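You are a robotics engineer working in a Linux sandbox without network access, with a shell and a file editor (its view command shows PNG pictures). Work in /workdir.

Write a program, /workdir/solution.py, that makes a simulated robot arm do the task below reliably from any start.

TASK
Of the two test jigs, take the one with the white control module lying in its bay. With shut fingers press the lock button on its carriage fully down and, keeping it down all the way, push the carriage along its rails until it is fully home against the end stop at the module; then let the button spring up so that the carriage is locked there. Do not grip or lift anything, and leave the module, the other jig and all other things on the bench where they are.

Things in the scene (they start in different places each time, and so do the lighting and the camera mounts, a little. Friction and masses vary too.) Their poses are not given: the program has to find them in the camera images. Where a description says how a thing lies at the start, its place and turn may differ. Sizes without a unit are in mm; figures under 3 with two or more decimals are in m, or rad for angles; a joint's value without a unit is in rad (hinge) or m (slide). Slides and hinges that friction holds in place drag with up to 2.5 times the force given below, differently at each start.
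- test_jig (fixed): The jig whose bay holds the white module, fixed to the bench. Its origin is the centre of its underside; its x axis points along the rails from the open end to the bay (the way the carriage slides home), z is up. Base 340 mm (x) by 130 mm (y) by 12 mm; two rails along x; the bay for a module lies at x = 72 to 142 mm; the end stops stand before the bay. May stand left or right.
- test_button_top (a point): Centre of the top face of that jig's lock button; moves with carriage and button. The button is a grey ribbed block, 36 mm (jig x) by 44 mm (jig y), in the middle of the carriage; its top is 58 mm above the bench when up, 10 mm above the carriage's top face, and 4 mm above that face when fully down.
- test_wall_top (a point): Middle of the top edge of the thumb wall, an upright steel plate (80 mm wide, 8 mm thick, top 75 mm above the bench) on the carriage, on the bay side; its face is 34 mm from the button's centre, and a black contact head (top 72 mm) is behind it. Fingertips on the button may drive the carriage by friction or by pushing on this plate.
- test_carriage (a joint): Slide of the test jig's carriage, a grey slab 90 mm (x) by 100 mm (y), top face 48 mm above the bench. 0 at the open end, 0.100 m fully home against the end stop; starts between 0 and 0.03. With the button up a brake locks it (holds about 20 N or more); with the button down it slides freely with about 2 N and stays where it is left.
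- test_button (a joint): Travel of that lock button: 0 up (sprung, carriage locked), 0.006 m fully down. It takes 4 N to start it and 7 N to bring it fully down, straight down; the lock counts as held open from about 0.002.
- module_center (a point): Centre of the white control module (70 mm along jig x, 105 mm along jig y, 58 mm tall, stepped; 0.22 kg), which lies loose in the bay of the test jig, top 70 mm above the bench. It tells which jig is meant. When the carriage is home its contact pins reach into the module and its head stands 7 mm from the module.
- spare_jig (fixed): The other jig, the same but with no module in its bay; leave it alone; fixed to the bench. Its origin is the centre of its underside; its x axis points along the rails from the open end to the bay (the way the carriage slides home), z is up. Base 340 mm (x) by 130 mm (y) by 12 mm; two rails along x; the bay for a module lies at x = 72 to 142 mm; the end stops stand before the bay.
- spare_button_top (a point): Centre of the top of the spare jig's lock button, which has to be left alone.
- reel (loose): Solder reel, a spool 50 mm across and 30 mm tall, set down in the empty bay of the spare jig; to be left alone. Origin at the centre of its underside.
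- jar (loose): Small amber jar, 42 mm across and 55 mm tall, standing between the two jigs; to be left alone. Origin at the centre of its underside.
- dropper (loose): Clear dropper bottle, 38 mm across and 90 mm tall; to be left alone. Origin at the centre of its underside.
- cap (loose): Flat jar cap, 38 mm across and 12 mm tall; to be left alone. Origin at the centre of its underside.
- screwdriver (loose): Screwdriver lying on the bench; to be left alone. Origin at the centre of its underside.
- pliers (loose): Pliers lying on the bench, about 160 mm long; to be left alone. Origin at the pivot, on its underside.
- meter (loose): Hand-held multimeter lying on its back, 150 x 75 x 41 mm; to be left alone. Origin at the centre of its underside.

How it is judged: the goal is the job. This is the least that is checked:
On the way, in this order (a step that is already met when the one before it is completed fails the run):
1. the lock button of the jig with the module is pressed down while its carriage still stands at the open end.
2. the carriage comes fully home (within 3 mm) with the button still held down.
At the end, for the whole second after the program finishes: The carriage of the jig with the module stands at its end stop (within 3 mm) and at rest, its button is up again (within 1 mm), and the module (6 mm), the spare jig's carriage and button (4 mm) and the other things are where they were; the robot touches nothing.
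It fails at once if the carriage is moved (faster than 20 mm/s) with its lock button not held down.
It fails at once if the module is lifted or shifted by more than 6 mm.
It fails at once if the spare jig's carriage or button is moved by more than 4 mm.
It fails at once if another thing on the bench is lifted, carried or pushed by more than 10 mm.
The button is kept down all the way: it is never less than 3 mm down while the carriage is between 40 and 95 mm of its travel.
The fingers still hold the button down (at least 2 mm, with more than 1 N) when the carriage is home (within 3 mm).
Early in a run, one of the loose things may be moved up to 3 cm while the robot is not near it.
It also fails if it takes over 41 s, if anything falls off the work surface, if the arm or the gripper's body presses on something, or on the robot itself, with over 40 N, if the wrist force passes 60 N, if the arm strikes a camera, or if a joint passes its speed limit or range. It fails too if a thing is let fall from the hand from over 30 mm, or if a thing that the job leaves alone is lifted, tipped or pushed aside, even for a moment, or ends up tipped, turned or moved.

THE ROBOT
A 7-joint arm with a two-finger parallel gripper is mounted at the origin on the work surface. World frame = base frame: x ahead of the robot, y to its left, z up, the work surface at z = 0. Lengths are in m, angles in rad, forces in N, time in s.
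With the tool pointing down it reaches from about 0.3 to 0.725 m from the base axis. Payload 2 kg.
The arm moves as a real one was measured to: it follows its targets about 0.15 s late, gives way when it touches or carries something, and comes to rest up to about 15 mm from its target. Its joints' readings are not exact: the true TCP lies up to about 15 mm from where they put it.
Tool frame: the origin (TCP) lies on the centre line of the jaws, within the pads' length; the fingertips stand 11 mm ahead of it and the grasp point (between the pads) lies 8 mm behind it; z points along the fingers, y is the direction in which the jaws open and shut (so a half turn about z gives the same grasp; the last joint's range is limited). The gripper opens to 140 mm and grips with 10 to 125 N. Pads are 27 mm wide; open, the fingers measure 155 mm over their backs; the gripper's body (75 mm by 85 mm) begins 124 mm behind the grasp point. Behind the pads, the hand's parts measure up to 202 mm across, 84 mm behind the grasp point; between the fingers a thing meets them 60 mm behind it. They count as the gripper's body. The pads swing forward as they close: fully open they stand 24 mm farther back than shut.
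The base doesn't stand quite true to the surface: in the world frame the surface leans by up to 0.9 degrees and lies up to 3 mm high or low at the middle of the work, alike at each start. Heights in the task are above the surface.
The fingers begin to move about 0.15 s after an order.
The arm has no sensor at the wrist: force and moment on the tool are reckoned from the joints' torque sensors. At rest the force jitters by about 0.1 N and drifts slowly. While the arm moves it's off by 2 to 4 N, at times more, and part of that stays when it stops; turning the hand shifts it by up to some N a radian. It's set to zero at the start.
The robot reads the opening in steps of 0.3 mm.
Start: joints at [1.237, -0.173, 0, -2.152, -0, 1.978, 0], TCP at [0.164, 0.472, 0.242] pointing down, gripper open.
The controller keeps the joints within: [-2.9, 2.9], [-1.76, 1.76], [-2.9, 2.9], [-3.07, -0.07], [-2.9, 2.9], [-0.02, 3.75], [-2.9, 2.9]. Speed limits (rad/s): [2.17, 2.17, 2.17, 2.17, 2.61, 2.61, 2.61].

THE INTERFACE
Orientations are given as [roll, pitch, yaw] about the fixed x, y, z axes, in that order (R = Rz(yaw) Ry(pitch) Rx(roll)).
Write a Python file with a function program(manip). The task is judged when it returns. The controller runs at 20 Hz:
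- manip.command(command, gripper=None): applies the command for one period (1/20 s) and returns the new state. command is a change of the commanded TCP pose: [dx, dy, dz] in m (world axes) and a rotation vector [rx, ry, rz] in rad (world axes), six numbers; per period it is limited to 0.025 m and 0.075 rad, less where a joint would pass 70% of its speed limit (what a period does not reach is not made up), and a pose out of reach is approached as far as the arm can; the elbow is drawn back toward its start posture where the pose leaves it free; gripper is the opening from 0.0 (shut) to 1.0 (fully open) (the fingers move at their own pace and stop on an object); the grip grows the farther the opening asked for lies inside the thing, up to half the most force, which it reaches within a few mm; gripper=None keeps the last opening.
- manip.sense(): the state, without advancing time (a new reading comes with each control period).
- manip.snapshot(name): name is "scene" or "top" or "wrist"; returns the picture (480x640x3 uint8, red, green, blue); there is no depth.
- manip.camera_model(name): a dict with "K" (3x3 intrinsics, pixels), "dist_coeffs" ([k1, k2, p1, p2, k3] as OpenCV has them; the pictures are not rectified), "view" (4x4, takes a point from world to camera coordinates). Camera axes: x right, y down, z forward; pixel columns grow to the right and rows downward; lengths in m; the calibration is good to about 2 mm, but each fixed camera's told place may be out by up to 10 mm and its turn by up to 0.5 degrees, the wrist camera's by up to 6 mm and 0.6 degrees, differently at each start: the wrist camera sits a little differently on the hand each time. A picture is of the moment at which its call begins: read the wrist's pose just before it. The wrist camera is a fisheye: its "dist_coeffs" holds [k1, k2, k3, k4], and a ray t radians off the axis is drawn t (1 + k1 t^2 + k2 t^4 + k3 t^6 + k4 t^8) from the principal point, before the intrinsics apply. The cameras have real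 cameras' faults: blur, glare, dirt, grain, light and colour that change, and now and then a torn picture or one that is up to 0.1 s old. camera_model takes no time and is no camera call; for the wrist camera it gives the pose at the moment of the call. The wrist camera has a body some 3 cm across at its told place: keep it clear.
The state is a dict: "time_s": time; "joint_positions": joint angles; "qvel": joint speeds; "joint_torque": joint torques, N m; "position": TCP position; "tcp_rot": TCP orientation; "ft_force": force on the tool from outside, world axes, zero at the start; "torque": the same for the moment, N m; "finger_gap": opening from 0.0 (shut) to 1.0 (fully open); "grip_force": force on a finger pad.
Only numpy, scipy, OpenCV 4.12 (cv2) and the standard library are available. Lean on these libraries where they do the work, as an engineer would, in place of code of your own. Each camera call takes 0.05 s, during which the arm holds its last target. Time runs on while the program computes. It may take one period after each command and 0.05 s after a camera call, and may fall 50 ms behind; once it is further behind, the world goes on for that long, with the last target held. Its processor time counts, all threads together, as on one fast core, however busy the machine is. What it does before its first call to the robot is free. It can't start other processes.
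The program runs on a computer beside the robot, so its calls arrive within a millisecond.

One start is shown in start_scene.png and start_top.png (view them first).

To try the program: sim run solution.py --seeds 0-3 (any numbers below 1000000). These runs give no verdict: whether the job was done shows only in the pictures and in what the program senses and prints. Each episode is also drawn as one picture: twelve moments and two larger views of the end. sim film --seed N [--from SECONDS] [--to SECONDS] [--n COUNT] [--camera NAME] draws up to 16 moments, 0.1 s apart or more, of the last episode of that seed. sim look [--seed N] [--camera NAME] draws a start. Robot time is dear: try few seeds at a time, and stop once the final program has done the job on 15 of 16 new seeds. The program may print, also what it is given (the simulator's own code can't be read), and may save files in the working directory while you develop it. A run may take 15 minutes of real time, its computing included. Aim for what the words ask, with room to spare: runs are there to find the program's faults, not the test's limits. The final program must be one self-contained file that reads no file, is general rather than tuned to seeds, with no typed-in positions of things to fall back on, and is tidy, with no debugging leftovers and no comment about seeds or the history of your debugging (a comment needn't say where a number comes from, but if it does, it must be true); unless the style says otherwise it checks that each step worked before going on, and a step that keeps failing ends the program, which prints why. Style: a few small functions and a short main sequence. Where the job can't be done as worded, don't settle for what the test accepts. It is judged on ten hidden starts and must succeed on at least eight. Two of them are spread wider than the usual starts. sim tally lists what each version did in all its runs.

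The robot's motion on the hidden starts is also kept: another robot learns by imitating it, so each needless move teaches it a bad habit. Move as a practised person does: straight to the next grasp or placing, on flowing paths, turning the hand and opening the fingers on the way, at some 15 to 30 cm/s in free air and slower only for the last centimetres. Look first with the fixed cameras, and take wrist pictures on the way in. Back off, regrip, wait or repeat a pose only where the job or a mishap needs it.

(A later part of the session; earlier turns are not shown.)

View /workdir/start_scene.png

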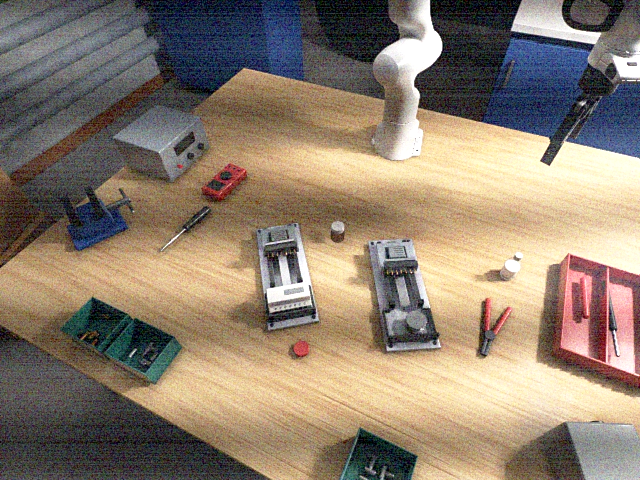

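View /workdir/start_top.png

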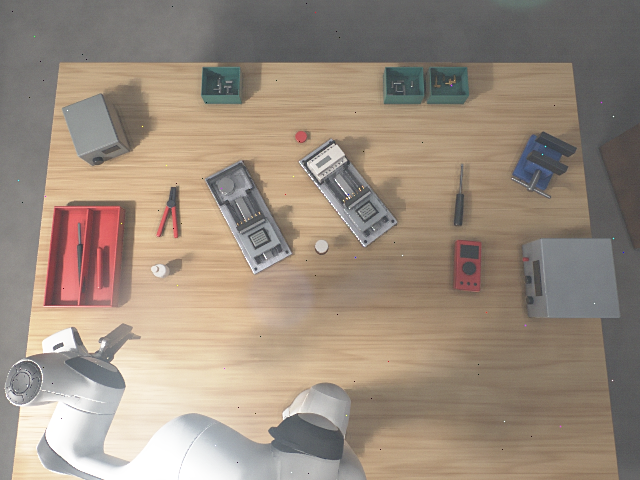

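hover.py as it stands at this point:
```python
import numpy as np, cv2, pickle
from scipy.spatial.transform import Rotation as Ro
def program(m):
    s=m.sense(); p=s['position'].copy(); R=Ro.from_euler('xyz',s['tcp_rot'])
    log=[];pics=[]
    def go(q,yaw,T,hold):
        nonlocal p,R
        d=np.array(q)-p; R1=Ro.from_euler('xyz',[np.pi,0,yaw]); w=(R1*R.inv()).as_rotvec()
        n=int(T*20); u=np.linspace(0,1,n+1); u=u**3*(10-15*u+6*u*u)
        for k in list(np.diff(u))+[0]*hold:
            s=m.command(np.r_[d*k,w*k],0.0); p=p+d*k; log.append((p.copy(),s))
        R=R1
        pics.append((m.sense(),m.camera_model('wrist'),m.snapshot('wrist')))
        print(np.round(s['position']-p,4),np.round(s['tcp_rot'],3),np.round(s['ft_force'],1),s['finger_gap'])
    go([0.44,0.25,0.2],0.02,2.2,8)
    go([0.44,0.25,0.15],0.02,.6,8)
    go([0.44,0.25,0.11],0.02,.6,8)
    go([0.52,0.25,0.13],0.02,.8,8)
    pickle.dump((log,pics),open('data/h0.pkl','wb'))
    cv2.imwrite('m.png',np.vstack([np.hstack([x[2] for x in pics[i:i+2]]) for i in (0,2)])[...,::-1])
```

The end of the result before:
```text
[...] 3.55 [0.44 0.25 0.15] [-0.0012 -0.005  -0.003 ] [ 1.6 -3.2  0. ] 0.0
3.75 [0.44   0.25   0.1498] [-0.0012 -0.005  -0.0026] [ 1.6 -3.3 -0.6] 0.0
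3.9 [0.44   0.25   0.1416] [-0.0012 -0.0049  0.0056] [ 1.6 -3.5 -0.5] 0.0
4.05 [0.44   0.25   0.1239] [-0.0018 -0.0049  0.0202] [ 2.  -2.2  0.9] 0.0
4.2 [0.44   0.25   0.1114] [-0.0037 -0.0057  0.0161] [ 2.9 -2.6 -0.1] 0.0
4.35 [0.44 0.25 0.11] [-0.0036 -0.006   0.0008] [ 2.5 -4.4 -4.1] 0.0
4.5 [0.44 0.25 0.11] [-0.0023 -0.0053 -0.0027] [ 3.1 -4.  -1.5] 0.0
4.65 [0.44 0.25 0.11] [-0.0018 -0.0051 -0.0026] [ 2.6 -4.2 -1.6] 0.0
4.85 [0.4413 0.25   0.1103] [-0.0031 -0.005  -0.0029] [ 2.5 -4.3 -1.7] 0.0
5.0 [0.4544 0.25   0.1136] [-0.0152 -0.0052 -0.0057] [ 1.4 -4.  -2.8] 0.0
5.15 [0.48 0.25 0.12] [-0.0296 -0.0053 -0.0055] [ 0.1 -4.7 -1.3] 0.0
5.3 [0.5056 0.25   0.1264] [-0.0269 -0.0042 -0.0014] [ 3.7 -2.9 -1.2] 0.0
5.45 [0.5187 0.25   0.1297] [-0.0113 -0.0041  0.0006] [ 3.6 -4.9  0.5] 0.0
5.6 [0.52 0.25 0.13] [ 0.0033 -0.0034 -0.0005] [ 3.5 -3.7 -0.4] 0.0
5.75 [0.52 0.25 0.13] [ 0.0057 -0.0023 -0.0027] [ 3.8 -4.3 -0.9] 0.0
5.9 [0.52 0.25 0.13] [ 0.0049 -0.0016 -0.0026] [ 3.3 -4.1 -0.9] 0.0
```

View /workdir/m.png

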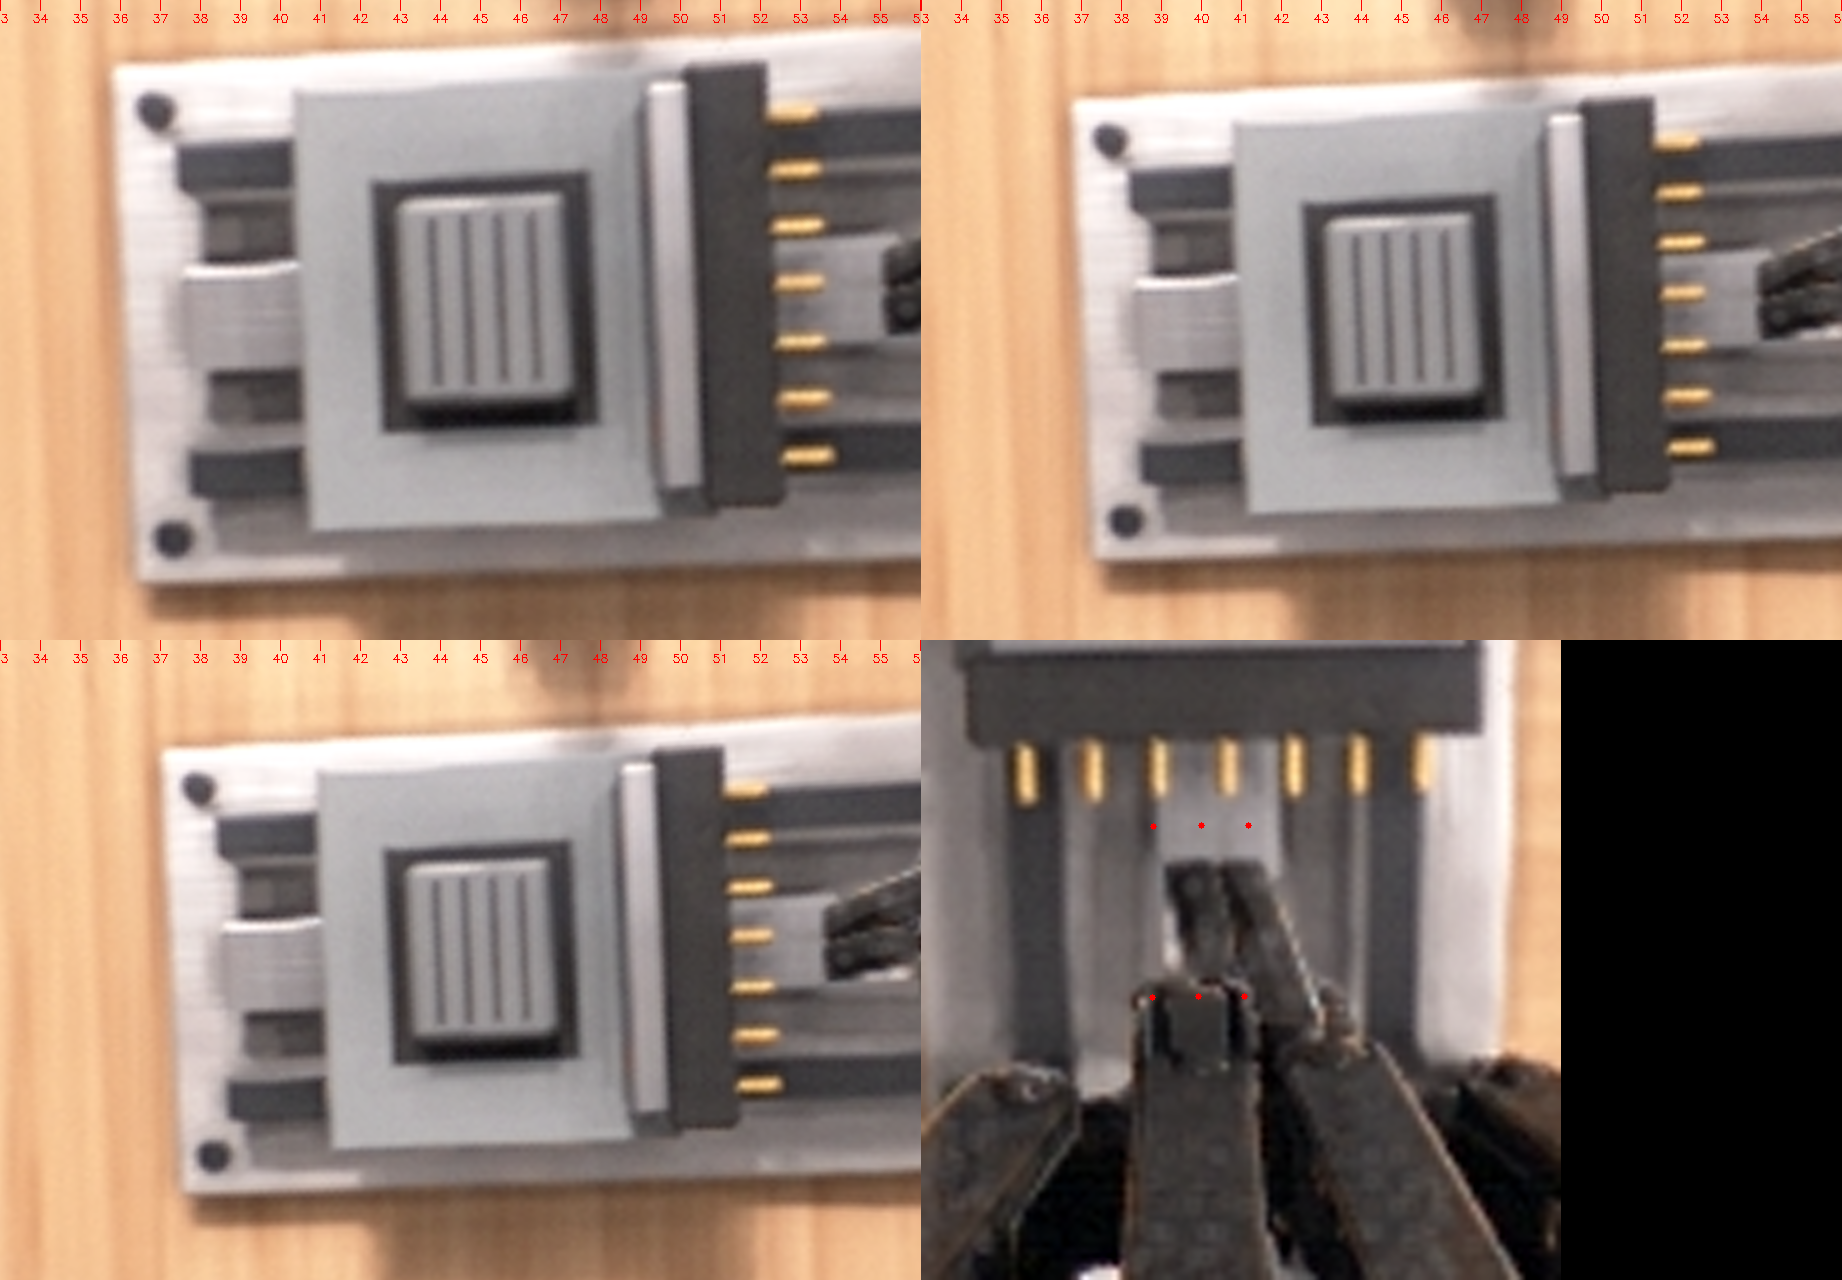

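```bash
cd /workdir; cat > per.py <<'E'
import cv2, numpy as np
from scipy.optimize import least_squares
from scipy.ndimage import map_coordinates
BASE=[(-170,170,65,0,12,.65),(-164,-156,58,50,12,.15),(-150,68,32,0,14,.3),(-155,68,44,32,24,.2),(-155,62,12,0,22,.65),
      (66,152,60,0,24,.2)]
MODULE=[(72,142,52,0,48,.85),(86,130,52,0,70,1.)]
CARR=[(-42,48,50,0,48,.55),(-25,25,29,0,48,.15),(-18,18,22,0,58,.55),(42,58,46,0,72,.15),(34,42,40,0,75,.6)]
B0=-93
def draw(faces,xs,ys):
    X,Y=np.meshgrid(xs,ys); Z=np.zeros(X.shape);G=np.full(X.shape,np.nan)
    for x0,x1,y1,y0,z,g in faces:
        k=(X>=x0)&(X<x1)&(abs(Y)>=y0)&(abs(Y)<y1); Z[k]=z;G[k]=g
    return X,Y,Z,G
def project(m,P):
    c=P@m['view'][:3,:3].T+m['view'][:3,3]
    n=(c[:,:2]/c[:,2:])
    if len(m['dist_coeffs'])==4: return cv2.fisheye.distortPoints(n[None],m['K'],m['dist_coeffs'])[0]
    return n*np.diag(m['K'])[:2]+m['K'][:2,2]
def rect(img,m,o,yaw,xs,ys,z):
    X,Y=np.meshgrid(xs,ys);c,s=np.cos(yaw),np.sin(yaw)
    P=np.c_[(o[0]+c*X-s*Y).ravel(),(o[1]+s*X+c*Y).ravel(),np.full(X.size,z)]
    return cv2.remap(img,project(m,P).astype('f4').reshape(*X.shape,2),None,cv2.INTER_LINEAR)
def shift(f,d): return [(a+d,b+d,*r) for a,b,*r in f]
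def coarse(img,m):
    g=cv2.GaussianBlur(cv2.medianBlur(img,3),(0,0),.8).astype('f4')
    grey=g[...,2]
    xs=np.arange(.15,1.0,.005);ys=np.arange(-.55,.55,.005)
    r=rect(grey,m,(0,0),0,xs,ys,.04)
    X,Y,Z,G=draw(BASE+MODULE+shift(CARR,B0+15),np.arange(-200,201),np.arange(-200,201))
    k=~np.isnan(G); T=cv2.GaussianBlur(np.where(k,G-G[k].mean(),0).astype('f4'),(0,0),3)
    best=[]
    for a in range(-90,91,4):
        M=cv2.getRotationMatrix2D((200,200),-a,1)/5
        t=cv2.warpAffine(T,M,(81,81)); mk=cv2.warpAffine(k.astype('f4'),M,(81,81))
        sc=cv2.matchTemplate(r,t,cv2.TM_CCOEFF_NORMED,mask=mk)
        best.append(sc)
    S=np.nan_to_num(np.array(best),posinf=0,neginf=0);out=[]
    for _ in range(3):
        a,j,i=np.unravel_index(S.argmax(),S.shape);out.append((xs[i+40],ys[j+40],np.radians(-90+4*a),S.max()))
        S[:,max(j-24,0):j+25,max(i-30,0):i+31]=0
    return out
if __name__=='__main__':
    import pickle,time
    cv2.setNumThreads(1)
    o=[]
    for n in range(12):
        d=pickle.load(open(f'data/g{n}.pkl','rb'));t=time.time()
        r=coarse(d['top'][0],d['top_m']);print(n,np.round(r,2).tolist(),round(time.time()-t,2))
        x,y,a,_=r[0]
        o.append(rect(d['top'][0],d['top_m'],(x,y),a,np.arange(-.2,.2,.000666),np.arange(-.08,.08,.000666),.04)[...,::-1])
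    cv2.imwrite('m.png',np.vstack([np.hstack(o[i:i+3]) for i in range(0,12,3)]))
E
python3 per.py
```

View /workdir/m.png

```text
0 [[0.52, 0.26, 0.03, 0.71], [0.62, -0.19, 0.1, 0.58], [0.64, 0.13, 1.57, 0.52]] 0.36
1 [[0.55, -0.2, -0.24, 0.78], [0.64, -0.35, 1.43, 0.46], [0.54, 0.12, 1.08, 0.46]] 0.28
2 [[0.49, 0.23, -0.17, 0.75], [0.59, -0.16, -0.59, 0.6], [0.56, 0.09, 1.22, 0.44]] 0.26
3 [[0.5, -0.09, 0.59, 0.75], [0.61, 0.19, 0.03, 0.59], [0.39, 0.04, 0.31, 0.46]] 0.26
4 [[0.59, -0.16, 0.03, 0.6], [0.6, 0.24, -0.59, 0.59], [0.36, 0.3, 1.29, 0.49]] 0.26
5 [[0.59, -0.08, -0.17, 0.74], [0.68, -0.22, 1.36, 0.52], [0.74, 0.25, 0.59, 0.47]] 0.26
6 [[0.65, -0.22, 0.17, 0.75], [0.63, 0.19, -0.24, 0.52], [0.36, 0.35, 0.73, 0.47]] 0.27
7 [[0.67, 0.16, -0.52, 0.71], [0.63, -0.18, 0.1, 0.56], [0.75, -0.01, 1.57, 0.47]] 0.31
8 [[0.54, 0.19, 0.24, 0.77], [0.63, -0.22, -0.31, 0.56], [0.46, 0.06, 0.03, 0.46]] 0.28
9 [[0.67, 0.08, -0.59, 0.69], [0.62, -0.2, 0.17, 0.63], [0.48, 0.35, 1.57, 0.44]] 0.26
10 [[0.66, -0.22, -0.1, 0.73], [0.62, 0.2, 0.1, 0.54], [0.58, -0.03, 0.1, 0.49]] 0.27
11 [[0.48, 0.3, -0.1, 0.56], [0.74, 0.01, -0.03, 0.46], [0.74, -0.12, -0.17, 0.46]] 0.27
```

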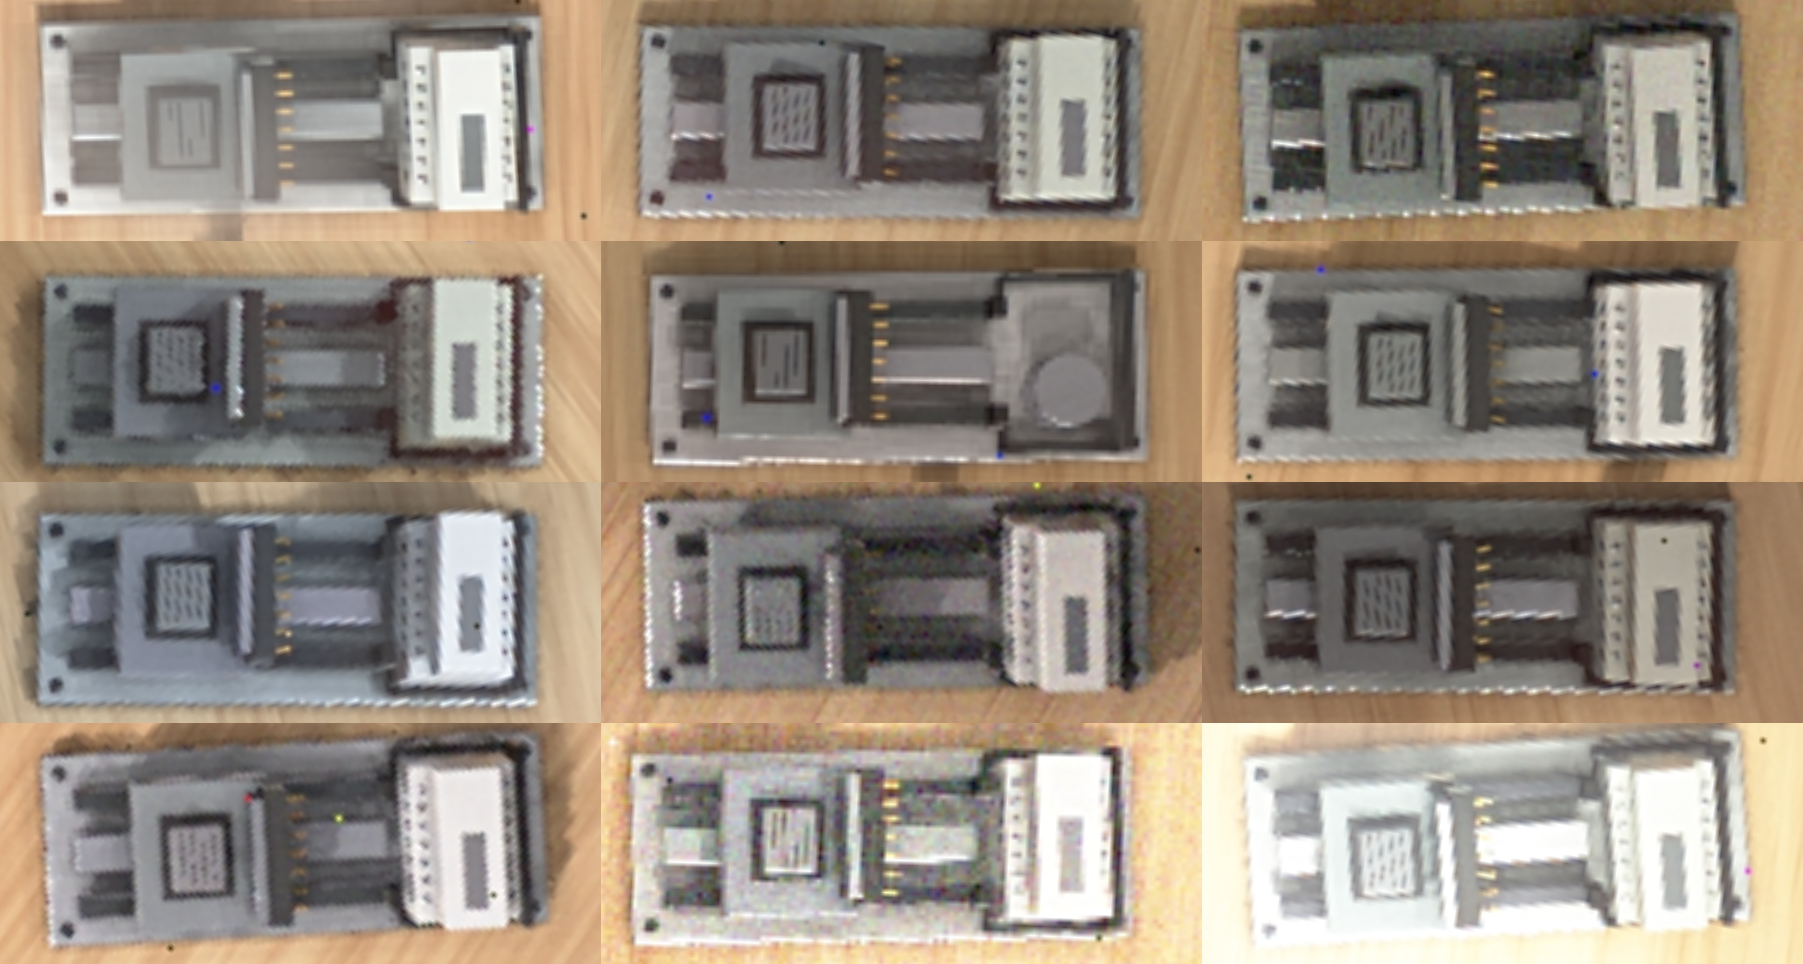

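```bash
cd /workdir; cat > per.py <<'E'
import cv2
import numpy as np
from scipy.optimize import least_squares
from scipy.spatial.transform import Rotation

# Faces seen from above, in painting order: (x0, x1, y0, y1, height) in mm, and a grey level.
BASE = [(-170, 170, -65, 65, 12, .6), (-165, -155, -59, -49, 13, .2), (-165, -155, 49, 59, 13, .2),
        (-150, 66, -32, 32, 12, .3), (-153, 66, -43, -31, 24, .2), (-153, 66, 31, 43, 24, .2),
        (-152, 60, -12, 12, 24, .6), (66, 152, -61, 61, 24, .2)]
MODULE = [(66, 152, -61, 61, 24, .25), (72, 142, -52, 52, 48, .85), (85, 129, -52, 52, 70, 1.),
          (103, 118, -12, 38, 70, .5)]
CARRIAGE = [(-42, 48, -50, 50, 48, .55), (-25, 25, -29, 29, 48, .15), (-18, 18, -22, 22, 58, .55),
            (42, 58, -46, 46, 72, .2), (34, 42, -40, 40, 75, .6)]
BUTTON_X0 = -0.093


def paint(faces, x, y):
    """Height (m) and grey level of the faces at the points x, y (m); NaN beside them."""
    z, grey = np.full((2, *x.shape), np.nan)
    for x0, x1, y0, y1, height, level in faces:
        on = (x * 1e3 >= x0) & (x * 1e3 < x1) & (y * 1e3 >= y0) & (y * 1e3 < y1)
        z[on], grey[on] = height / 1e3, level
    return z, grey


def model_points(faces):
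    """Rows of x, y, z, grey level: the faces sampled every 2 mm."""
    x, y = np.mgrid[-.1695:.17:.002, -.0645:.065:.002]
    z, grey = paint(faces, x, y)
    return np.stack([x, y, z, grey], -1)[~np.isnan(z)]


def sample(image, camera, points):
    """The image's values at world points of shape (rows, columns, 3)."""
    seen = points @ camera["view"][:3, :3].T + camera["view"][:3, 3]
    rays = seen[..., :2] / seen[..., 2:]
    if len(camera["dist_coeffs"]) == 4:
        pixels = cv2.fisheye.distortPoints(rays, camera["K"], camera["dist_coeffs"])
    else:
        pixels = rays * np.diag(camera["K"])[:2] + camera["K"][:2, 2]
    return cv2.remap(image, pixels.astype("f4"), None, cv2.INTER_LINEAR, borderMode=cv2.BORDER_REPLICATE)
E
cat > t1.py <<'E'
from per import *
import pickle,time
cv2.setNumThreads(1)
B=model_points(BASE);C=model_points(CARRIAGE);M=model_points(MODULE)
def place(pts,x,y,yaw,dx=0,z=0):
    return Rotation.from_euler('z',yaw).apply(pts[:,:3]+[dx,0,0])+[x,y,z]
def unit(v):
    v=v-v.mean();return v/(np.linalg.norm(v)+1e-9)
def coarse(img,m):
    g=cv2.GaussianBlur(cv2.medianBlur(img,3),(0,0),1).astype('f4')
    y,x=np.mgrid[-.65:.65:.006,.1:1.05:.006]
    r=sample(g,m,np.dstack([x,y,np.full_like(x,.03)]))
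    grey=r[...,2].copy(); neutral=(r[...,2]-r[...,0])/(r[...,2]+r[...,0]+1)
    v,u=np.mgrid[-35:36,-35:36]*.006
    S=[];yaws=np.radians(np.arange(-90,91,5))
    for a in yaws:
        X,Y=u*np.cos(a)+v*np.sin(a),v*np.cos(a)-u*np.sin(a)
        G=paint(BASE[:-1],X,Y)[1];G2=paint(CARRIAGE,X-BUTTON_X0-.015,Y)[1];G=np.where(np.isnan(G2),G,G2)
        k=~np.isnan(G); ring=(abs(X)<.195)&(abs(Y)<.09); k2=k&(X<.066)
        s1=cv2.matchTemplate(grey,cv2.GaussianBlur(np.nan_to_num(G,nan=.6).astype('f4'),(0,0),.7),cv2.TM_CCOEFF_NORMED,mask=k2.astype('f4'))
        s2=cv2.matchTemplate(neutral,k.astype('f4'),cv2.TM_CCOEFF_NORMED,mask=ring.astype('f4'))
        S.append([s1,s2])
    S=np.nan_to_num(np.array(S),posinf=0,neginf=0);T=S.mean(1);out=[]
    for _ in range(3):
        a,j,i=np.unravel_index(T.argmax(),T.shape);out.append((x[0,i+35],y[j+35,0],yaws[a],*S[a,:,j,i]))
        T[:,max(j-22,0):j+23,max(i-30,0):i+31]=0
    return out
Bk=B[((B[:,0]<-.137)|(B[:,0]>.005)|(abs(B[:,1])>.054))&(B[:,0]<.066)]
def fit(img,m,x,y,a):
    grey=cv2.cvtColor(cv2.medianBlur(img,3),cv2.COLOR_RGB2GRAY).astype('f4')
    def res(p,g):
        return np.r_[unit(sample(g,m,place(Bk,*p[:3])[None])[0])-unit(Bk[:,3]),unit(sample(g,m,place(C,*p[:3],BUTTON_X0+p[3])[None])[0])-unit(C[:,3])]
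    g=cv2.GaussianBlur(grey,(0,0),1.2)
    p=min(([x,y,a,q] for q in np.arange(-.009,.042,.003)),key=lambda p:(res(p,g)**2).sum())
    J=lambda p,g:np.array([(res(p+d,g)-res(p-d,g))/(2*d.sum()) for d in np.diag([.001,.001,.01,.001])]).T
    r=least_squares(res,p,J,args=(g,),x_scale=[1,1,10,1],max_nfev=15,ftol=1e-4);p=r.x
    return p,1-r.cost/2,unit(sample(g,m,place(M,*p[:3])[None])[0])@unit(M[:,3]), np.median(sample(g,m,place(M[M[:,3]==1],*p[:3])[None]))/np.median(sample(g,m,place(C,*p[:3],BUTTON_X0+p[3])[None]))
acc={z:[] for z in(.012,.024,.048,.07)}
for n in range(12):
    d=pickle.load(open(f'data/g{n}.pkl','rb'));t=time.time();img,m=d['top'][0],d['top_m']
    r=coarse(img,m);print(n,round(time.time()-t,2));F=[]
    for c in r:
        f=fit(img,m,*c[:3]);F.append(f);print('   ',np.round(c,2),f[0].round(3),np.round(f[1:],2),round(time.time()-t,2))
    p=max(F[:2],key=lambda f:f[2])[0]
    for z in acc:
        Y,X=np.mgrid[-.08:.08:.0005,-.2:.2:.0005]
        acc[z].append(sample(img,m,place(np.c_[X.ravel(),Y.ravel(),np.full(X.size,z)],*p[:3]).reshape(*X.shape,3)))
o=[np.mean(acc[z],0)[...,::-1].astype('u1').copy() for z in acc]
for im,z in zip(o,acc):
    for x0,x1,y0,y1,h,_ in BASE+MODULE:
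        if abs(h-z*1e3)<2: cv2.rectangle(im,(2*x0+400,2*y0+160),(2*x1+400,2*y1+160),(0,0,255))
cv2.imwrite('m.png',np.vstack([np.hstack(o[:2]),np.hstack(o[2:])]))
E
OMP_NUM_THREADS=1 python3 t1.py
```

View /workdir/m.png

```text
0 0.53
    [ 0.62 -0.19  0.09  0.72  0.94] [ 0.619 -0.197  0.096  0.007] [0.74 0.43 1.09] 0.6
    [0.52 0.26 0.   0.59 0.9 ] [0.522 0.257 0.021 0.013] [0.6  0.71 1.51] 0.65
    [ 0.83  0.26 -1.57  0.5   0.53] [ 0.833  0.255 -1.512  0.054] [ 0.35 -0.02  0.97] 0.74
1 0.54
    [ 0.54 -0.2  -0.26  0.63  0.92] [ 0.545 -0.203 -0.245  0.016] [0.73 0.74 1.73] 0.6
    [ 0.54  0.14 -0.44  0.63  0.8 ] [ 0.537  0.141 -0.469  0.017] [0.67 0.28 0.84] 0.66
    [ 0.63 -0.44  0.52  0.3   0.18] [ 0.61  -0.453  0.555  0.008] [ 0.33 -0.03  0.86] 0.78
2 0.58
    [ 0.59 -0.16 -0.61  0.7   0.94] [ 0.595 -0.168 -0.591  0.008] [0.74 0.36 0.94] 0.64
    [ 0.48  0.23 -0.17  0.62  0.91] [ 0.483  0.228 -0.207  0.018] [0.68 0.75 1.78] 0.69
    [ 0.83  0.17 -1.4   0.34  0.17] [ 0.834  0.177 -1.349  0.026] [ 0.33 -0.07  0.94] 0.76
3 0.59
    [ 0.49 -0.09  0.61  0.71  0.91] [ 0.493 -0.093  0.6    0.011] [0.67 0.61 2.15] 0.63
    [0.62 0.2  0.09 0.49 0.86] [0.617 0.194 0.07  0.005] [0.5  0.31 1.28] 0.68
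    [0.42 0.18 0.09 0.31 0.3 ] [ 0.424  0.187 -0.025  0.041] [ 0.51 -0.34  0.65] 0.77
4 0.53
    [ 0.59 -0.16  0.    0.72  0.93] [ 0.59  -0.16   0.018  0.005] [0.69 0.36 1.19] 0.58
    [ 0.6   0.23 -0.61  0.5   0.81] [ 0.604  0.239 -0.617  0.024] [0.62 0.53 1.7 ] 0.64
    [ 0.58 -0.42  0.79  0.29  0.24] [ 0.567 -0.457  1.286  0.065] [0.44 0.18 1.05] 0.75
5 0.58
    [0.63 0.23 0.52 0.56 0.95] [0.637 0.235 0.538 0.019] [0.63 0.28 1.02] 0.63
    [ 0.59 -0.09 -0.17  0.6   0.89] [ 0.59  -0.083 -0.182  0.02 ] [0.73 0.7  1.73] 0.68
    [ 0.41 -0.05 -0.17  0.19  0.39] [ 0.417 -0.053 -0.153  0.028] [ 0.51 -0.16  0.65] 0.77
6 0.58
    [ 0.65 -0.22  0.17  0.68  0.9 ] [ 0.644 -0.223  0.169  0.015] [0.69 0.56 1.98] 0.63
    [ 0.63  0.18 -0.26  0.45  0.9 ] [ 0.634  0.185 -0.215  0.021] [0.53 0.22 1.11] 0.69
    [ 0.31 -0.06 -1.4   0.42  0.18] [ 0.308 -0.058 -1.4   -0.019] [0.34 0.01 1.  ] 0.8
7 0.59
    [ 0.66  0.16 -0.52  0.64  0.92] [ 0.669  0.159 -0.535  0.002] [0.7  0.57 1.57] 0.63
    [ 0.63 -0.18  0.09  0.55  0.92] [ 0.634 -0.181  0.088  0.022] [0.73 0.33 1.16] 0.68
    [ 0.44 -0.19  0.09  0.27  0.34] [ 0.469 -0.198  0.143  0.022] [ 0.49 -0.32  0.54] 0.79
8 0.58
    [0.54 0.19 0.26 0.72 0.87] [0.536 0.187 0.246 0.015] [0.73 0.72 1.89] 0.63
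    [ 0.63 -0.22 -0.26  0.63  0.92] [ 0.629 -0.227 -0.302  0.015] [0.76 0.35 1.04] 0.66
    [0.35 0.15 0.09 0.27 0.35] [ 0.358  0.159 -0.066  0.03 ] [0.46 0.03 0.64] 0.77
9 0.57
    [ 0.62 -0.21  0.17  0.65  0.94] [ 0.623 -0.208  0.175  0.004] [0.7  0.44 1.22] 0.63
    [ 0.67  0.08 -0.7   0.61  0.86] [ 0.671  0.08  -0.645  0.018] [0.71 0.55 1.68] 0.69
    [ 0.31  0.37 -1.57  0.12  0.42] [ 0.304  0.377 -1.685  0.017] [0.17 0.23 0.96] 0.79
10 0.57
    [0.62 0.2  0.09 0.61 0.88] [0.619 0.197 0.108 0.009] [0.62 0.23 1.05] 0.62
    [ 0.66 -0.22 -0.09  0.59  0.84] [ 0.651 -0.222 -0.122  0.02 ] [0.74 0.68 1.48] 0.67
    [ 0.47 -0.2  -0.09  0.32  0.36] [ 0.484 -0.202 -0.111  0.023] [ 0.53 -0.25  0.75] 0.78
11 0.58
    [ 0.59 -0.21 -0.61  0.65  0.76] [ 0.578 -0.206 -0.617  0.02 ] [0.7  0.33 0.76] 0.64
    [ 0.48  0.3  -0.17  0.61  0.74] [ 0.478  0.303 -0.166  0.013] [0.65 0.72 1.12] 0.69
    [ 0.43 -0.07 -0.87  0.2   0.4 ] [ 0.44  -0.102 -0.698  0.032] [ 0.5  -0.21  0.71] 0.8
```

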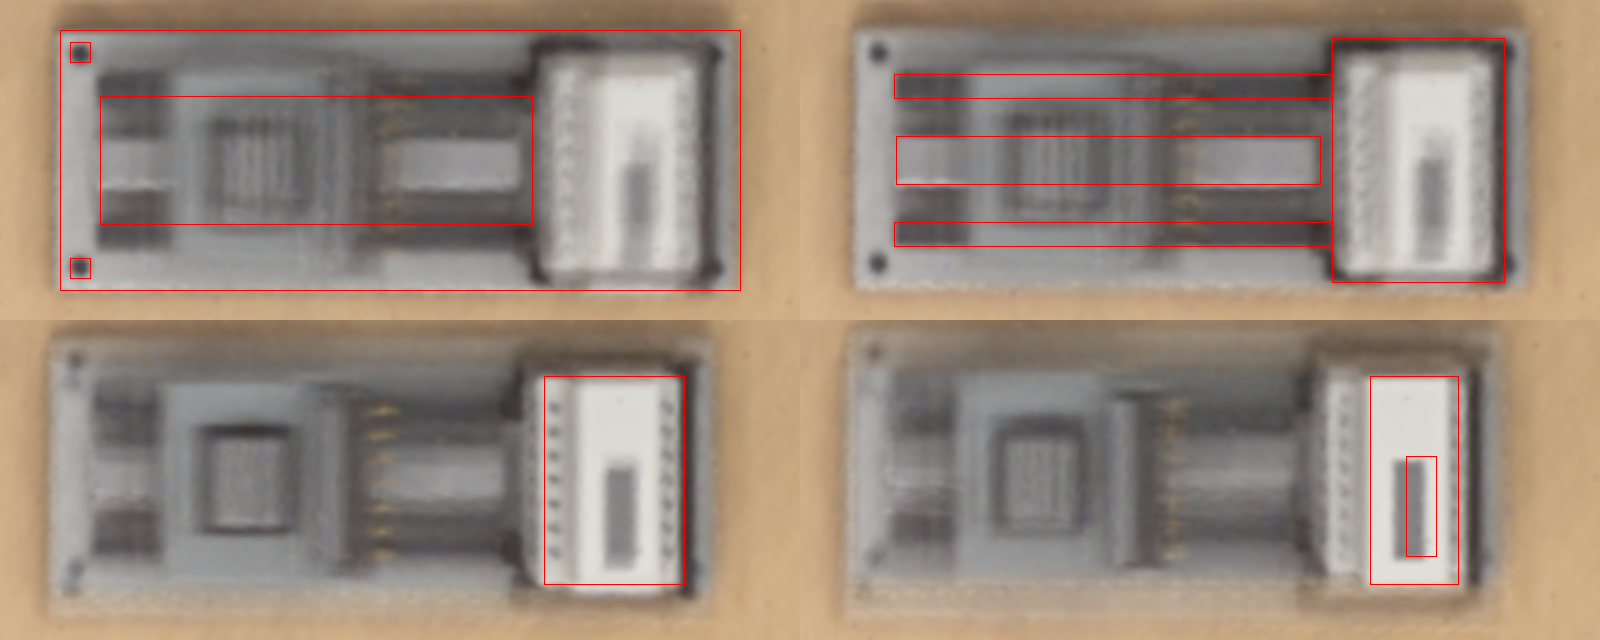

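```bash
cd /workdir; cat > solution.py <<'E'
"""Press the lock button of the jig that holds the module and slide its carriage home."""
from collections import deque, namedtuple

import cv2
import numpy as np
from scipy.optimize import least_squares
from scipy.spatial.transform import Rotation

DT = 0.05            # control period, s
UP = np.array([0.0, 0.0, 1.0])
FINGERTIP = 0.011    # fingertips ahead of the TCP
BUTTON_TOP = 0.058   # above the bench
BUTTON_X = -0.093    # along the jig, with the carriage at the open end
HOME = 0.100         # the carriage's travel at the end stop
HOLD_FORCE = 15.0    # well over the 7 N that bring the button fully down
STOP_FORCE = 10.0    # rise over the sliding drag that marks the end stop

# Faces seen from above, in painting order: x0, x1, y0, y1 and height in mm, and a grey level.
# BASE and MODULE are in the jig's frame; CARRIAGE is measured from the button's centre.
BASE = [(-170, 170, -65, 65, 12, 0.6), (-165, -155, -59, -49, 13, 0.2), (-165, -155, 49, 59, 13, 0.2),
        (-150, 66, -32, 32, 12, 0.3), (-152, 66, -45, -32, 24, 0.2), (-152, 66, 32, 45, 24, 0.2),
        (-151, 60, -12, 12, 24, 0.6)]
MODULE = [(66, 150, -61, 61, 24, 0.25), (71, 141, -52, 52, 48, 0.85), (85, 125, -52, 52, 70, 1.0),
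          (97, 112, -11, 39, 70, 0.45)]
CARRIAGE = [(-42, 48, -50, 50, 48, 0.55), (-25, 25, -29, 29, 48, 0.15), (-18, 18, -22, 22, 58, 0.55),
            (42, 58, -46, 46, 72, 0.2), (34, 42, -40, 40, 75, 0.6)]

# The bench point under the button's centre, the rails' heading and the carriage's travel.
Jig = namedtuple("Jig", "x y z yaw travel")


class StepFailed(Exception):
    pass


# ---------------------------------------------------------------- seeing

def paint(faces, x, y):
    """Height and grey level of the faces at the points x, y; NaN beside them."""
    z, grey = np.full((2, *x.shape), np.nan)
    for x0, x1, y0, y1, height, level in faces:
        on = (x0 <= x * 1e3) & (x * 1e3 < x1) & (y0 <= y * 1e3) & (y * 1e3 < y1)
        z[on], grey[on] = height / 1e3, level
    return z, grey


def dots(faces):
    """The faces sampled every 2 mm, as rows of x, y, z and grey level."""
    x, y = np.mgrid[-0.1693:0.17:0.002, -0.0643:0.065:0.002]
    z, grey = paint(faces, x, y)
    return np.stack([x, y, z, grey], -1)[~np.isnan(z)]


BASE_DOTS, MODULE_DOTS, CARRIAGE_DOTS = dots(BASE), dots(MODULE), dots(CARRIAGE)


def place(part, jig, slides=False):
    """World positions of a part's dots; a part that slides goes with the button."""
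    shift = [0.0 if slides else -BUTTON_X - jig.travel, 0.0, 0.0]
    return Rotation.from_euler("z", jig.yaw).apply(part[:, :3] + shift) + jig[:3]


def project(camera, points):
    seen = points @ camera["view"][:3, :3].T + camera["view"][:3, 3]
    rays = seen[..., :2] / seen[..., 2:]
    if len(camera["dist_coeffs"]) == 4:
        return cv2.fisheye.distortPoints(rays[None], camera["K"], camera["dist_coeffs"])[0]
    return cv2.undistortPointsIter if False else rays * np.diag(camera["K"])[:2] + camera["K"][:2, 2]


def sample(image, camera, points):
    """The image's values where it shows the given world points."""
    pixels = project(camera, points).astype(np.float32)[None]
    return cv2.remap(image, pixels, None, cv2.INTER_LINEAR, borderMode=cv2.BORDER_REPLICATE)[0]


def smooth_grey(image):
    grey = cv2.medianBlur(cv2.cvtColor(image, cv2.COLOR_RGB2GRAY), 3)
    return cv2.GaussianBlur(grey.astype(np.float32), (0, 0), 1.2)


def normalised(values):
    values = values - values.mean()
    return values / (np.linalg.norm(values) + 1e-9)


def mismatch(grey, camera, jig, part, slides=False):
    """Picture minus model, free of exposure; half its square sum is 1 - correlation."""
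    return normalised(sample(grey, camera, place(part, jig, slides))) - normalised(part[:, 3])


def uncovered_base(low, high):
    """The base's dots before the bay that no carriage with travel in low..high covers."""
    x, y = BASE_DOTS[:, 0] - BUTTON_X, BASE_DOTS[:, 1]
    covered = (x > low - 0.044) & (x < high + 0.068) & (abs(y) < 0.054)
    return BASE_DOTS[~covered & (BASE_DOTS[:, 0] < 0.066)]


def fit_jig(grey, camera, guesses, base, carriage, free):
    """Refine the best guess in the fields named in free; returns the jig and its correlation."""
    def residual(jig):
        return np.r_[mismatch(grey, camera, jig, base), mismatch(grey, camera, jig, carriage, True)]

    start = min(guesses, key=lambda jig: np.sum(residual(jig) ** 2))
    steps = np.diag([0.001, 0.001, 0.003, 0.01, 0.001])[[name in free for name in Jig._fields]]

    def moved(amounts):
        return Jig(*(start + amounts @ steps))

    def jacobian(amounts):
        return np.transpose([residual(moved(amounts + d)) - residual(moved(amounts - d))
                             for d in np.eye(len(steps)) / 2])

    result = least_squares(lambda amounts: residual(moved(amounts)), np.zeros(len(steps)), jacobian,
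                           method="lm", max_nfev=8, ftol=1e-3)
    return moved(result.x), 1 - result.cost / 2


def search_bench(image, camera):
    """Rough x, y, yaw of the two jigs: grey oblongs on the wood with the jig's pattern."""
    cell, half = 0.007, 30
    y, x = np.mgrid[-0.68:0.68:cell, 0.1:1.05:cell]
    blurred = cv2.GaussianBlur(cv2.medianBlur(image, 3), (0, 0), 1).astype(np.float32)
    bench = sample(blurred, camera, np.c_[x.ravel(), y.ravel(), np.full(x.size, 0.03)])
    red, _, blue = cv2.split(bench.reshape(*x.shape, 3))
    coolness = (blue - red) / (blue + red + 1)
    v, u = np.mgrid[-half:half + 1, -half:half + 1] * cell
    yaws, scores = np.radians(np.arange(-78, 79, 6)), []
    for yaw in yaws:
        along, across = u * np.cos(yaw) + v * np.sin(yaw), v * np.cos(yaw) - u * np.sin(yaw)
        base, top = paint(BASE, along, across)[1], paint(CARRIAGE, along - BUTTON_X - 0.015, across)[1]
        pattern = np.nan_to_num(np.where(np.isnan(top), base, top), nan=BASE[0][-1])
        inside = ~np.isnan(base)
        matches = [(blue, cv2.GaussianBlur(pattern, (0, 0), 0.7), inside & (along < 0.066)),
                   (coolness, inside, (abs(along) < 0.195) & (abs(across) < 0.09))]
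        scores.append(sum(cv2.matchTemplate(channel, np.float32(template), cv2.TM_CCOEFF_NORMED,
                                            mask=np.float32(mask)) for channel, template, mask in matches))
    scores = np.nan_to_num(np.array(scores), posinf=0, neginf=0)
    x, y = x[half:-half, half:-half], y[half:-half, half:-half]
    for _ in range(2):
        turn, row, column = np.unravel_index(scores.argmax(), scores.shape)
        yield x[row, column], y[row, column], yaws[turn]
        scores[:, np.hypot(x - x[row, column], y - y[row, column]) < 0.15] = 0


def find_test_jig(manip):
    """The jig with the module in its bay, from the top camera."""
    camera = manip.camera_model("top")
    for _ in range(4):
        image = manip.snapshot("top")
        grey, found = smooth_grey(image), []
        for x, y, yaw in search_bench(image, camera):
            guesses = [Jig(x + (BUTTON_X + travel + slip) * np.cos(yaw),
                           y + (BUTTON_X + travel + slip) * np.sin(yaw), 0.0, yaw, travel)
                       for travel in np.arange(0, 0.031, 0.005) for slip in (-0.005, 0, 0.005)]
            jig, quality = fit_jig(grey, camera, guesses, uncovered_base(0, 0.03), CARRIAGE_DOTS,
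                                   free=("x", "y", "yaw", "travel"))
            module = 1 - np.sum(mismatch(grey, camera, jig, MODULE_DOTS) ** 2) / 2
            found.append((module, quality, jig))
        (empty, _, _), (module, quality, jig) = sorted(found)
        print("top", np.round(jig, 4), np.round([quality, module, empty], 2))
        if quality > 0.45 and module > max(0.45, empty + 0.1):
            return jig
    raise StepFailed("the top camera shows no jig with a module in its bay")


def look_from_wrist(manip, jig, reach):
    """The jig as the wrist camera sees it, within reach of the estimate; None if unclear."""
    tcp, camera = manip.sense()["position"], manip.camera_model("wrist")
    grey = smooth_grey(manip.snapshot("wrist"))

    def in_view(part, jig, slides=False):
        across, down = (project(camera, place(part, jig, slides)) - project(camera, tcp[None])).T
        return part[(down < -24) | (abs(across - 0.25 * (down + 24)) > 12 + 0.8 * (down + 24))]

    # Shift the estimate to where the carriage shows in a map of the plane of its top face.
    margin = round(reach / 0.002)
    y, x = np.mgrid[-26 - margin:27 + margin, -24 - margin:15 + margin] * 0.002
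    plane = place(np.c_[x.ravel(), y.ravel(), np.full(x.size, 0.05)], jig, True)
    inner = np.s_[margin:-margin, margin:-margin]
    template = np.nan_to_num(paint(CARRIAGE, x[inner], y[inner])[1], nan=0.4)
    scores = cv2.matchTemplate(sample(grey, camera, plane).reshape(x.shape), np.float32(template),
                               cv2.TM_CCOEFF_NORMED)
    column, row = cv2.minMaxLoc(scores)[3]
    centre = plane.reshape(*x.shape, 3)[row + 26, column + 24]
    jig = jig._replace(x=centre[0], y=centre[1])

    base = in_view(uncovered_base(jig.travel, jig.travel), jig)
    carriage = in_view(CARRIAGE_DOTS[CARRIAGE_DOTS[:, 0] < 0.03], jig, True)
    if min(len(base), len(carriage)) < 300:
        return None
    guesses = [jig._replace(travel=jig.travel + slip) for slip in (-0.008, -0.004, 0, 0.004)]
    jig, quality = fit_jig(grey, camera, guesses, base, carriage, free=Jig._fields)
    print("wrist", round(manip.sense()["time_s"], 2), np.round(tcp, 3), np.round(jig, 4), round(quality, 2))
    return jig if quality > 0.5 else None


# ---------------------------------------------------------------- moving

class Arm:
    """Sends absolute targets, fingers shut, and keeps track of how the arm follows them."""

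    def __init__(self, manip):
        self.manip, self.state = manip, manip.sense()
        self.target = self.position.copy()
        self.attitude = Rotation.from_euler("xyz", self.state["tcp_rot"])
        self.recent_targets = deque([self.target] * 4, maxlen=4)
        self.recent_forces = deque(maxlen=6)

    position = property(lambda self: np.array(self.state["position"]))
    time = property(lambda self: self.manip.sense()["time_s"])
    force = property(lambda self: np.mean(list(self.recent_forces)[-2:], axis=0))
    steady_force = property(lambda self: np.mean(self.recent_forces, axis=0))

    def step(self, move, attitude=None):
        move = limited(move, 0.024)
        turn = np.zeros(3) if attitude is None else limited((attitude * self.attitude.inv()).as_rotvec(), 0.07)
        self.state = self.manip.command(np.r_[move, turn], gripper=0.0)
        self.target = self.target + move
        self.attitude = Rotation.from_rotvec(turn) * self.attitude
        self.recent_targets.append(self.target)
        self.recent_forces.append(self.state["ft_force"])

    def shortfall(self):
        """How far the arm is from the target that it should have reached by now."""
        return self.recent_targets[0] - self.position


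def limited(vector, length):
    return vector * min(1.0, length / (np.linalg.norm(vector) + 1e-12))


def ease(fraction):
    fraction = np.clip(fraction, 0, 1)
    return fraction ** 2 * (3 - 2 * fraction)


def rail(jig):
    return np.array([np.cos(jig.yaw), np.sin(jig.yaw), 0.0])


def touch_point(jig):
    """Where the TCP is when the fingertips meet the middle of the button."""
    return np.array([jig.x, jig.y, jig.z + BUTTON_TOP + FINGERTIP])


def approach(arm, jig):
    """Swing over the button and sink towards it, correcting the aim from wrist pictures."""
    start, first_attitude, began = arm.target, arm.attitude, arm.time
    goal = touch_point(jig) + 0.015 * UP
    turn = (Rotation.from_euler("xyz", [np.pi, 0, jig.yaw]) * first_attitude.inv()).as_rotvec()
    first, last = (np.array([np.hypot(p[0], p[1]), np.arctan2(p[1], p[0])]) for p in (start, goal))
    swing = max(np.linalg.norm((goal - start)[:2]) / 0.22, np.linalg.norm(turn) / 0.9)
    sink_from, sink = swing - 0.7, 1.6
    views, rough, correction, next_look = [], jig, np.zeros(3), swing - 0.3
    while (t := arm.time - began + DT) < sink_from + sink - 0.15:
        radius, bearing = first + (last - first) * ease(t / swing)
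        height = start[2] + (goal[2] - start[2]) * ease((t - sink_from) / sink)
        if views:
            wanted = touch_point(jig) - touch_point(rough) + arm.shortfall() * [1, 1, 0] * (t > swing)
            correction += limited(0.3 * (wanted - correction), 0.004)
        point = np.array([radius * np.cos(bearing), radius * np.sin(bearing), height]) + correction
        arm.step(point - arm.target, Rotation.from_rotvec(turn * ease(t / swing)) * first_attitude)
        if t >= next_look and len(views) < 3:
            next_look = t + 0.24
            if view := look_from_wrist(arm.manip, rough, reach=0.04):
                views.append(view)
                jig = Jig(*np.median(views, axis=0))
    if not views:
        raise StepFailed("the wrist camera does not find the button")
    return jig


def hold_step(arm, unloaded):
    """The vertical move that brings the pressing force towards HOLD_FORCE."""
    return UP * np.clip(0.00012 * (arm.force[2] - unloaded[2] - HOLD_FORCE), -0.002, 0.001)


def press(arm, jig):
    """Press the button fully down; returns the force reading without contact."""
    unloaded = arm.steady_force
    for _ in range(80):
        pressing = arm.force[2] - unloaded[2]
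        if pressing > HOLD_FORCE - 2.5:
            return unloaded
        aside = (touch_point(jig) - arm.position) * [1, 1, 0] * (pressing < 3)
        arm.step(hold_step(arm, unloaded) + limited(0.1 * aside, 0.001))
    raise StepFailed("the fingers do not meet the button")


def slide(arm, jig, unloaded):
    """Push the carriage to its end stop, keeping the button down."""
    start, speed = arm.position, 0.0
    for _ in range(160):
        left = HOME - jig.travel - (arm.position - start) @ rail(jig)
        resistance = (unloaded - arm.force) @ rail(jig)
        if left < 0.01 and resistance > STOP_FORCE + 3:
            return
        speed = min(speed + 0.015, np.clip(2.5 * left, 0.025, 0.09))
        arm.step(rail(jig) * speed * DT + hold_step(arm, unloaded))
    raise StepFailed("no end stop")


def release(arm, jig):
    """Take the push off and lift clear, so that the button springs up with the carriage home."""
    lead = max((arm.target - arm.position) @ rail(jig), 0)
    start = arm.target
    for t in np.arange(DT, 1.0 + DT / 2, DT):
        arm.step(start - rail(jig) * lead * 0.7 * ease(t / 0.4) + UP * 0.09 * ease(t) - arm.target)


def program(manip):
    try:
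        jig = find_test_jig(manip)
        arm = Arm(manip)
        jig = approach(arm, jig)
        print("press", arm.time)
        unloaded = press(arm, jig)
        print("slide", arm.time)
        slide(arm, jig, unloaded)
        print("release", arm.time)
        home = jig._replace(x=jig.x + (HOME - jig.travel) * np.cos(jig.yaw), y=jig.y + (HOME - jig.travel) * np.sin(jig.yaw), travel=HOME)
        look_from_wrist(manip, home, 0.02)
        release(arm, jig)
        look_from_wrist(manip, home, 0.02)
    except StepFailed as reason:
        print("Stopped:", reason)
E
sed -i 's/cv2.undistortPointsIter if False else //' solution.py
cat > rec_tail.py <<'E'

_program=program
class _Rec:
    def __init__(s,m): s.m=m;s.log=[];s.pics=[];s.sum=np.array(m.sense()['position'])
    def sense(s): return s.m.sense()
    def camera_model(s,n): return s.m.camera_model(n)
    def snapshot(s,n):
        st,c=s.m.sense(),s.m.camera_model(n);i=s.m.snapshot(n);s.pics.append((n,st,c,i));return i
    def command(s,c,gripper=None):
        st=s.m.command(c,gripper);s.sum=s.sum+c[:3];s.log.append((s.sum,st));return st
def program(manip):
    import pickle,glob
    r=_Rec(manip)
    try: _program(r)
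    finally:
        f='data/r%d.pkl'%len(glob.glob('data/r*.pkl'));pickle.dump((r.log,r.pics),open(f,'wb'));print(f)
E
cat > t2.py <<'E'
import solution as S,pickle,time,cv2,numpy as np
cv2.setNumThreads(1)
class F:
    def __init__(s,i,c,st=None): s.i,s.c,s.st=i,c,st
    def snapshot(s,n): return s.i
    def camera_model(s,n): return s.c
    def sense(s): return s.st
if __name__=='__main__':
  J=[]
  for n in range(12):
    d=pickle.load(open(f'data/g{n}.pkl','rb'))
    for k in (0,1):
        t=time.time();j=S.find_test_jig(F(d['top'][k],d['top_m']))
    J.append(j)
  print(time.time()-t)
  for s,m,i in pickle.load(open('data/h0.pkl','rb'))[1]:
    t=time.time();S.look_from_wrist(F(i,m,s),J[0],.04);print(time.time()-t)
E
OMP_NUM_THREADS=1 python3 t2.py
```

```text
top [0.4414 0.255  0.     0.0193 0.013 ] [0.61 0.74 0.41]
top [0.4415 0.255  0.     0.0207 0.0132] [0.61 0.74 0.42]
top [ 0.4704 -0.1844  0.     -0.2464  0.0159] [0.73 0.79 0.25]
top [ 0.4703 -0.1844  0.     -0.2465  0.0159] [0.73 0.79 0.26]
top [ 0.4091  0.2428  0.     -0.2087  0.0179] [0.68 0.76 0.33]
top [ 0.4091  0.243   0.     -0.2105  0.0181] [0.69 0.76 0.3 ]
top [ 0.4251 -0.1395  0.      0.6022  0.0111] [0.68 0.63 0.28]
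top [ 0.4251 -0.1395  0.      0.6024  0.0111] [0.68 0.63 0.28]
top [ 0.5466  0.2789  0.     -0.618   0.0235] [0.62 0.59 0.36]
top [ 0.5466  0.2789  0.     -0.6172  0.0232] [0.62 0.58 0.33]
top [ 0.5171 -0.0705  0.     -0.1831  0.0194] [0.73 0.77 0.23]
top [ 0.5171 -0.0705  0.     -0.183   0.0194] [0.73 0.77 0.23]
top [ 0.5665 -0.2363  0.      0.1693  0.0144] [0.7  0.58 0.22]
top [ 0.5665 -0.2363  0.      0.1695  0.0144] [0.7  0.58 0.22]
top [ 0.5909  0.2047  0.     -0.5371  0.0021] [0.71 0.61 0.29]
top [ 0.5909  0.2047  0.     -0.5369  0.0024] [0.72 0.62 0.3 ]
top [0.4611 0.1677 0.     0.2445 0.0153] [0.74 0.74 0.32]
top [0.461  0.1676 0.     0.2469 0.0146] [0.73 0.74 0.34]
top [ 0.6105  0.1246  0.     -0.6459  0.0179] [0.72 0.61 0.43]
top [ 0.6105  0.1247  0.     -0.6463  0.0179] [0.72 0.61 0.43]
top [ 0.5778 -0.2134  0.     -0.1223  0.0194] [0.74 0.7  0.19]
top [ 0.5777 -0.2135  0.     -0.1219  0.0197] [0.75 0.69 0.2 ]
top [ 0.3987  0.3159  0.     -0.1676  0.0129] [0.66 0.74 0.28]
top [ 0.3991  0.3156  0.     -0.1723  0.0146] [0.57 0.7  0.31]
0.328732967376709
wrist 2.6 [0.435 0.246 0.199] [ 0.4555  0.2548 -0.0058  0.0391  0.0136] 0.74
0.017838001251220703
wrist 3.65 [0.439 0.245 0.147] [ 0.454   0.2557 -0.0071  0.0463  0.0144] 0.72
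0.03246283531188965
wrist 4.7 [0.438 0.245 0.107] [ 0.4528  0.2563 -0.0057  0.0463  0.0147] 0.71
0.0231783390045166
wrist 5.95 [0.525 0.248 0.128] [ 0.4506  0.2525 -0.006   0.0412  0.014 ] 0.71
0.02868199348449707
```

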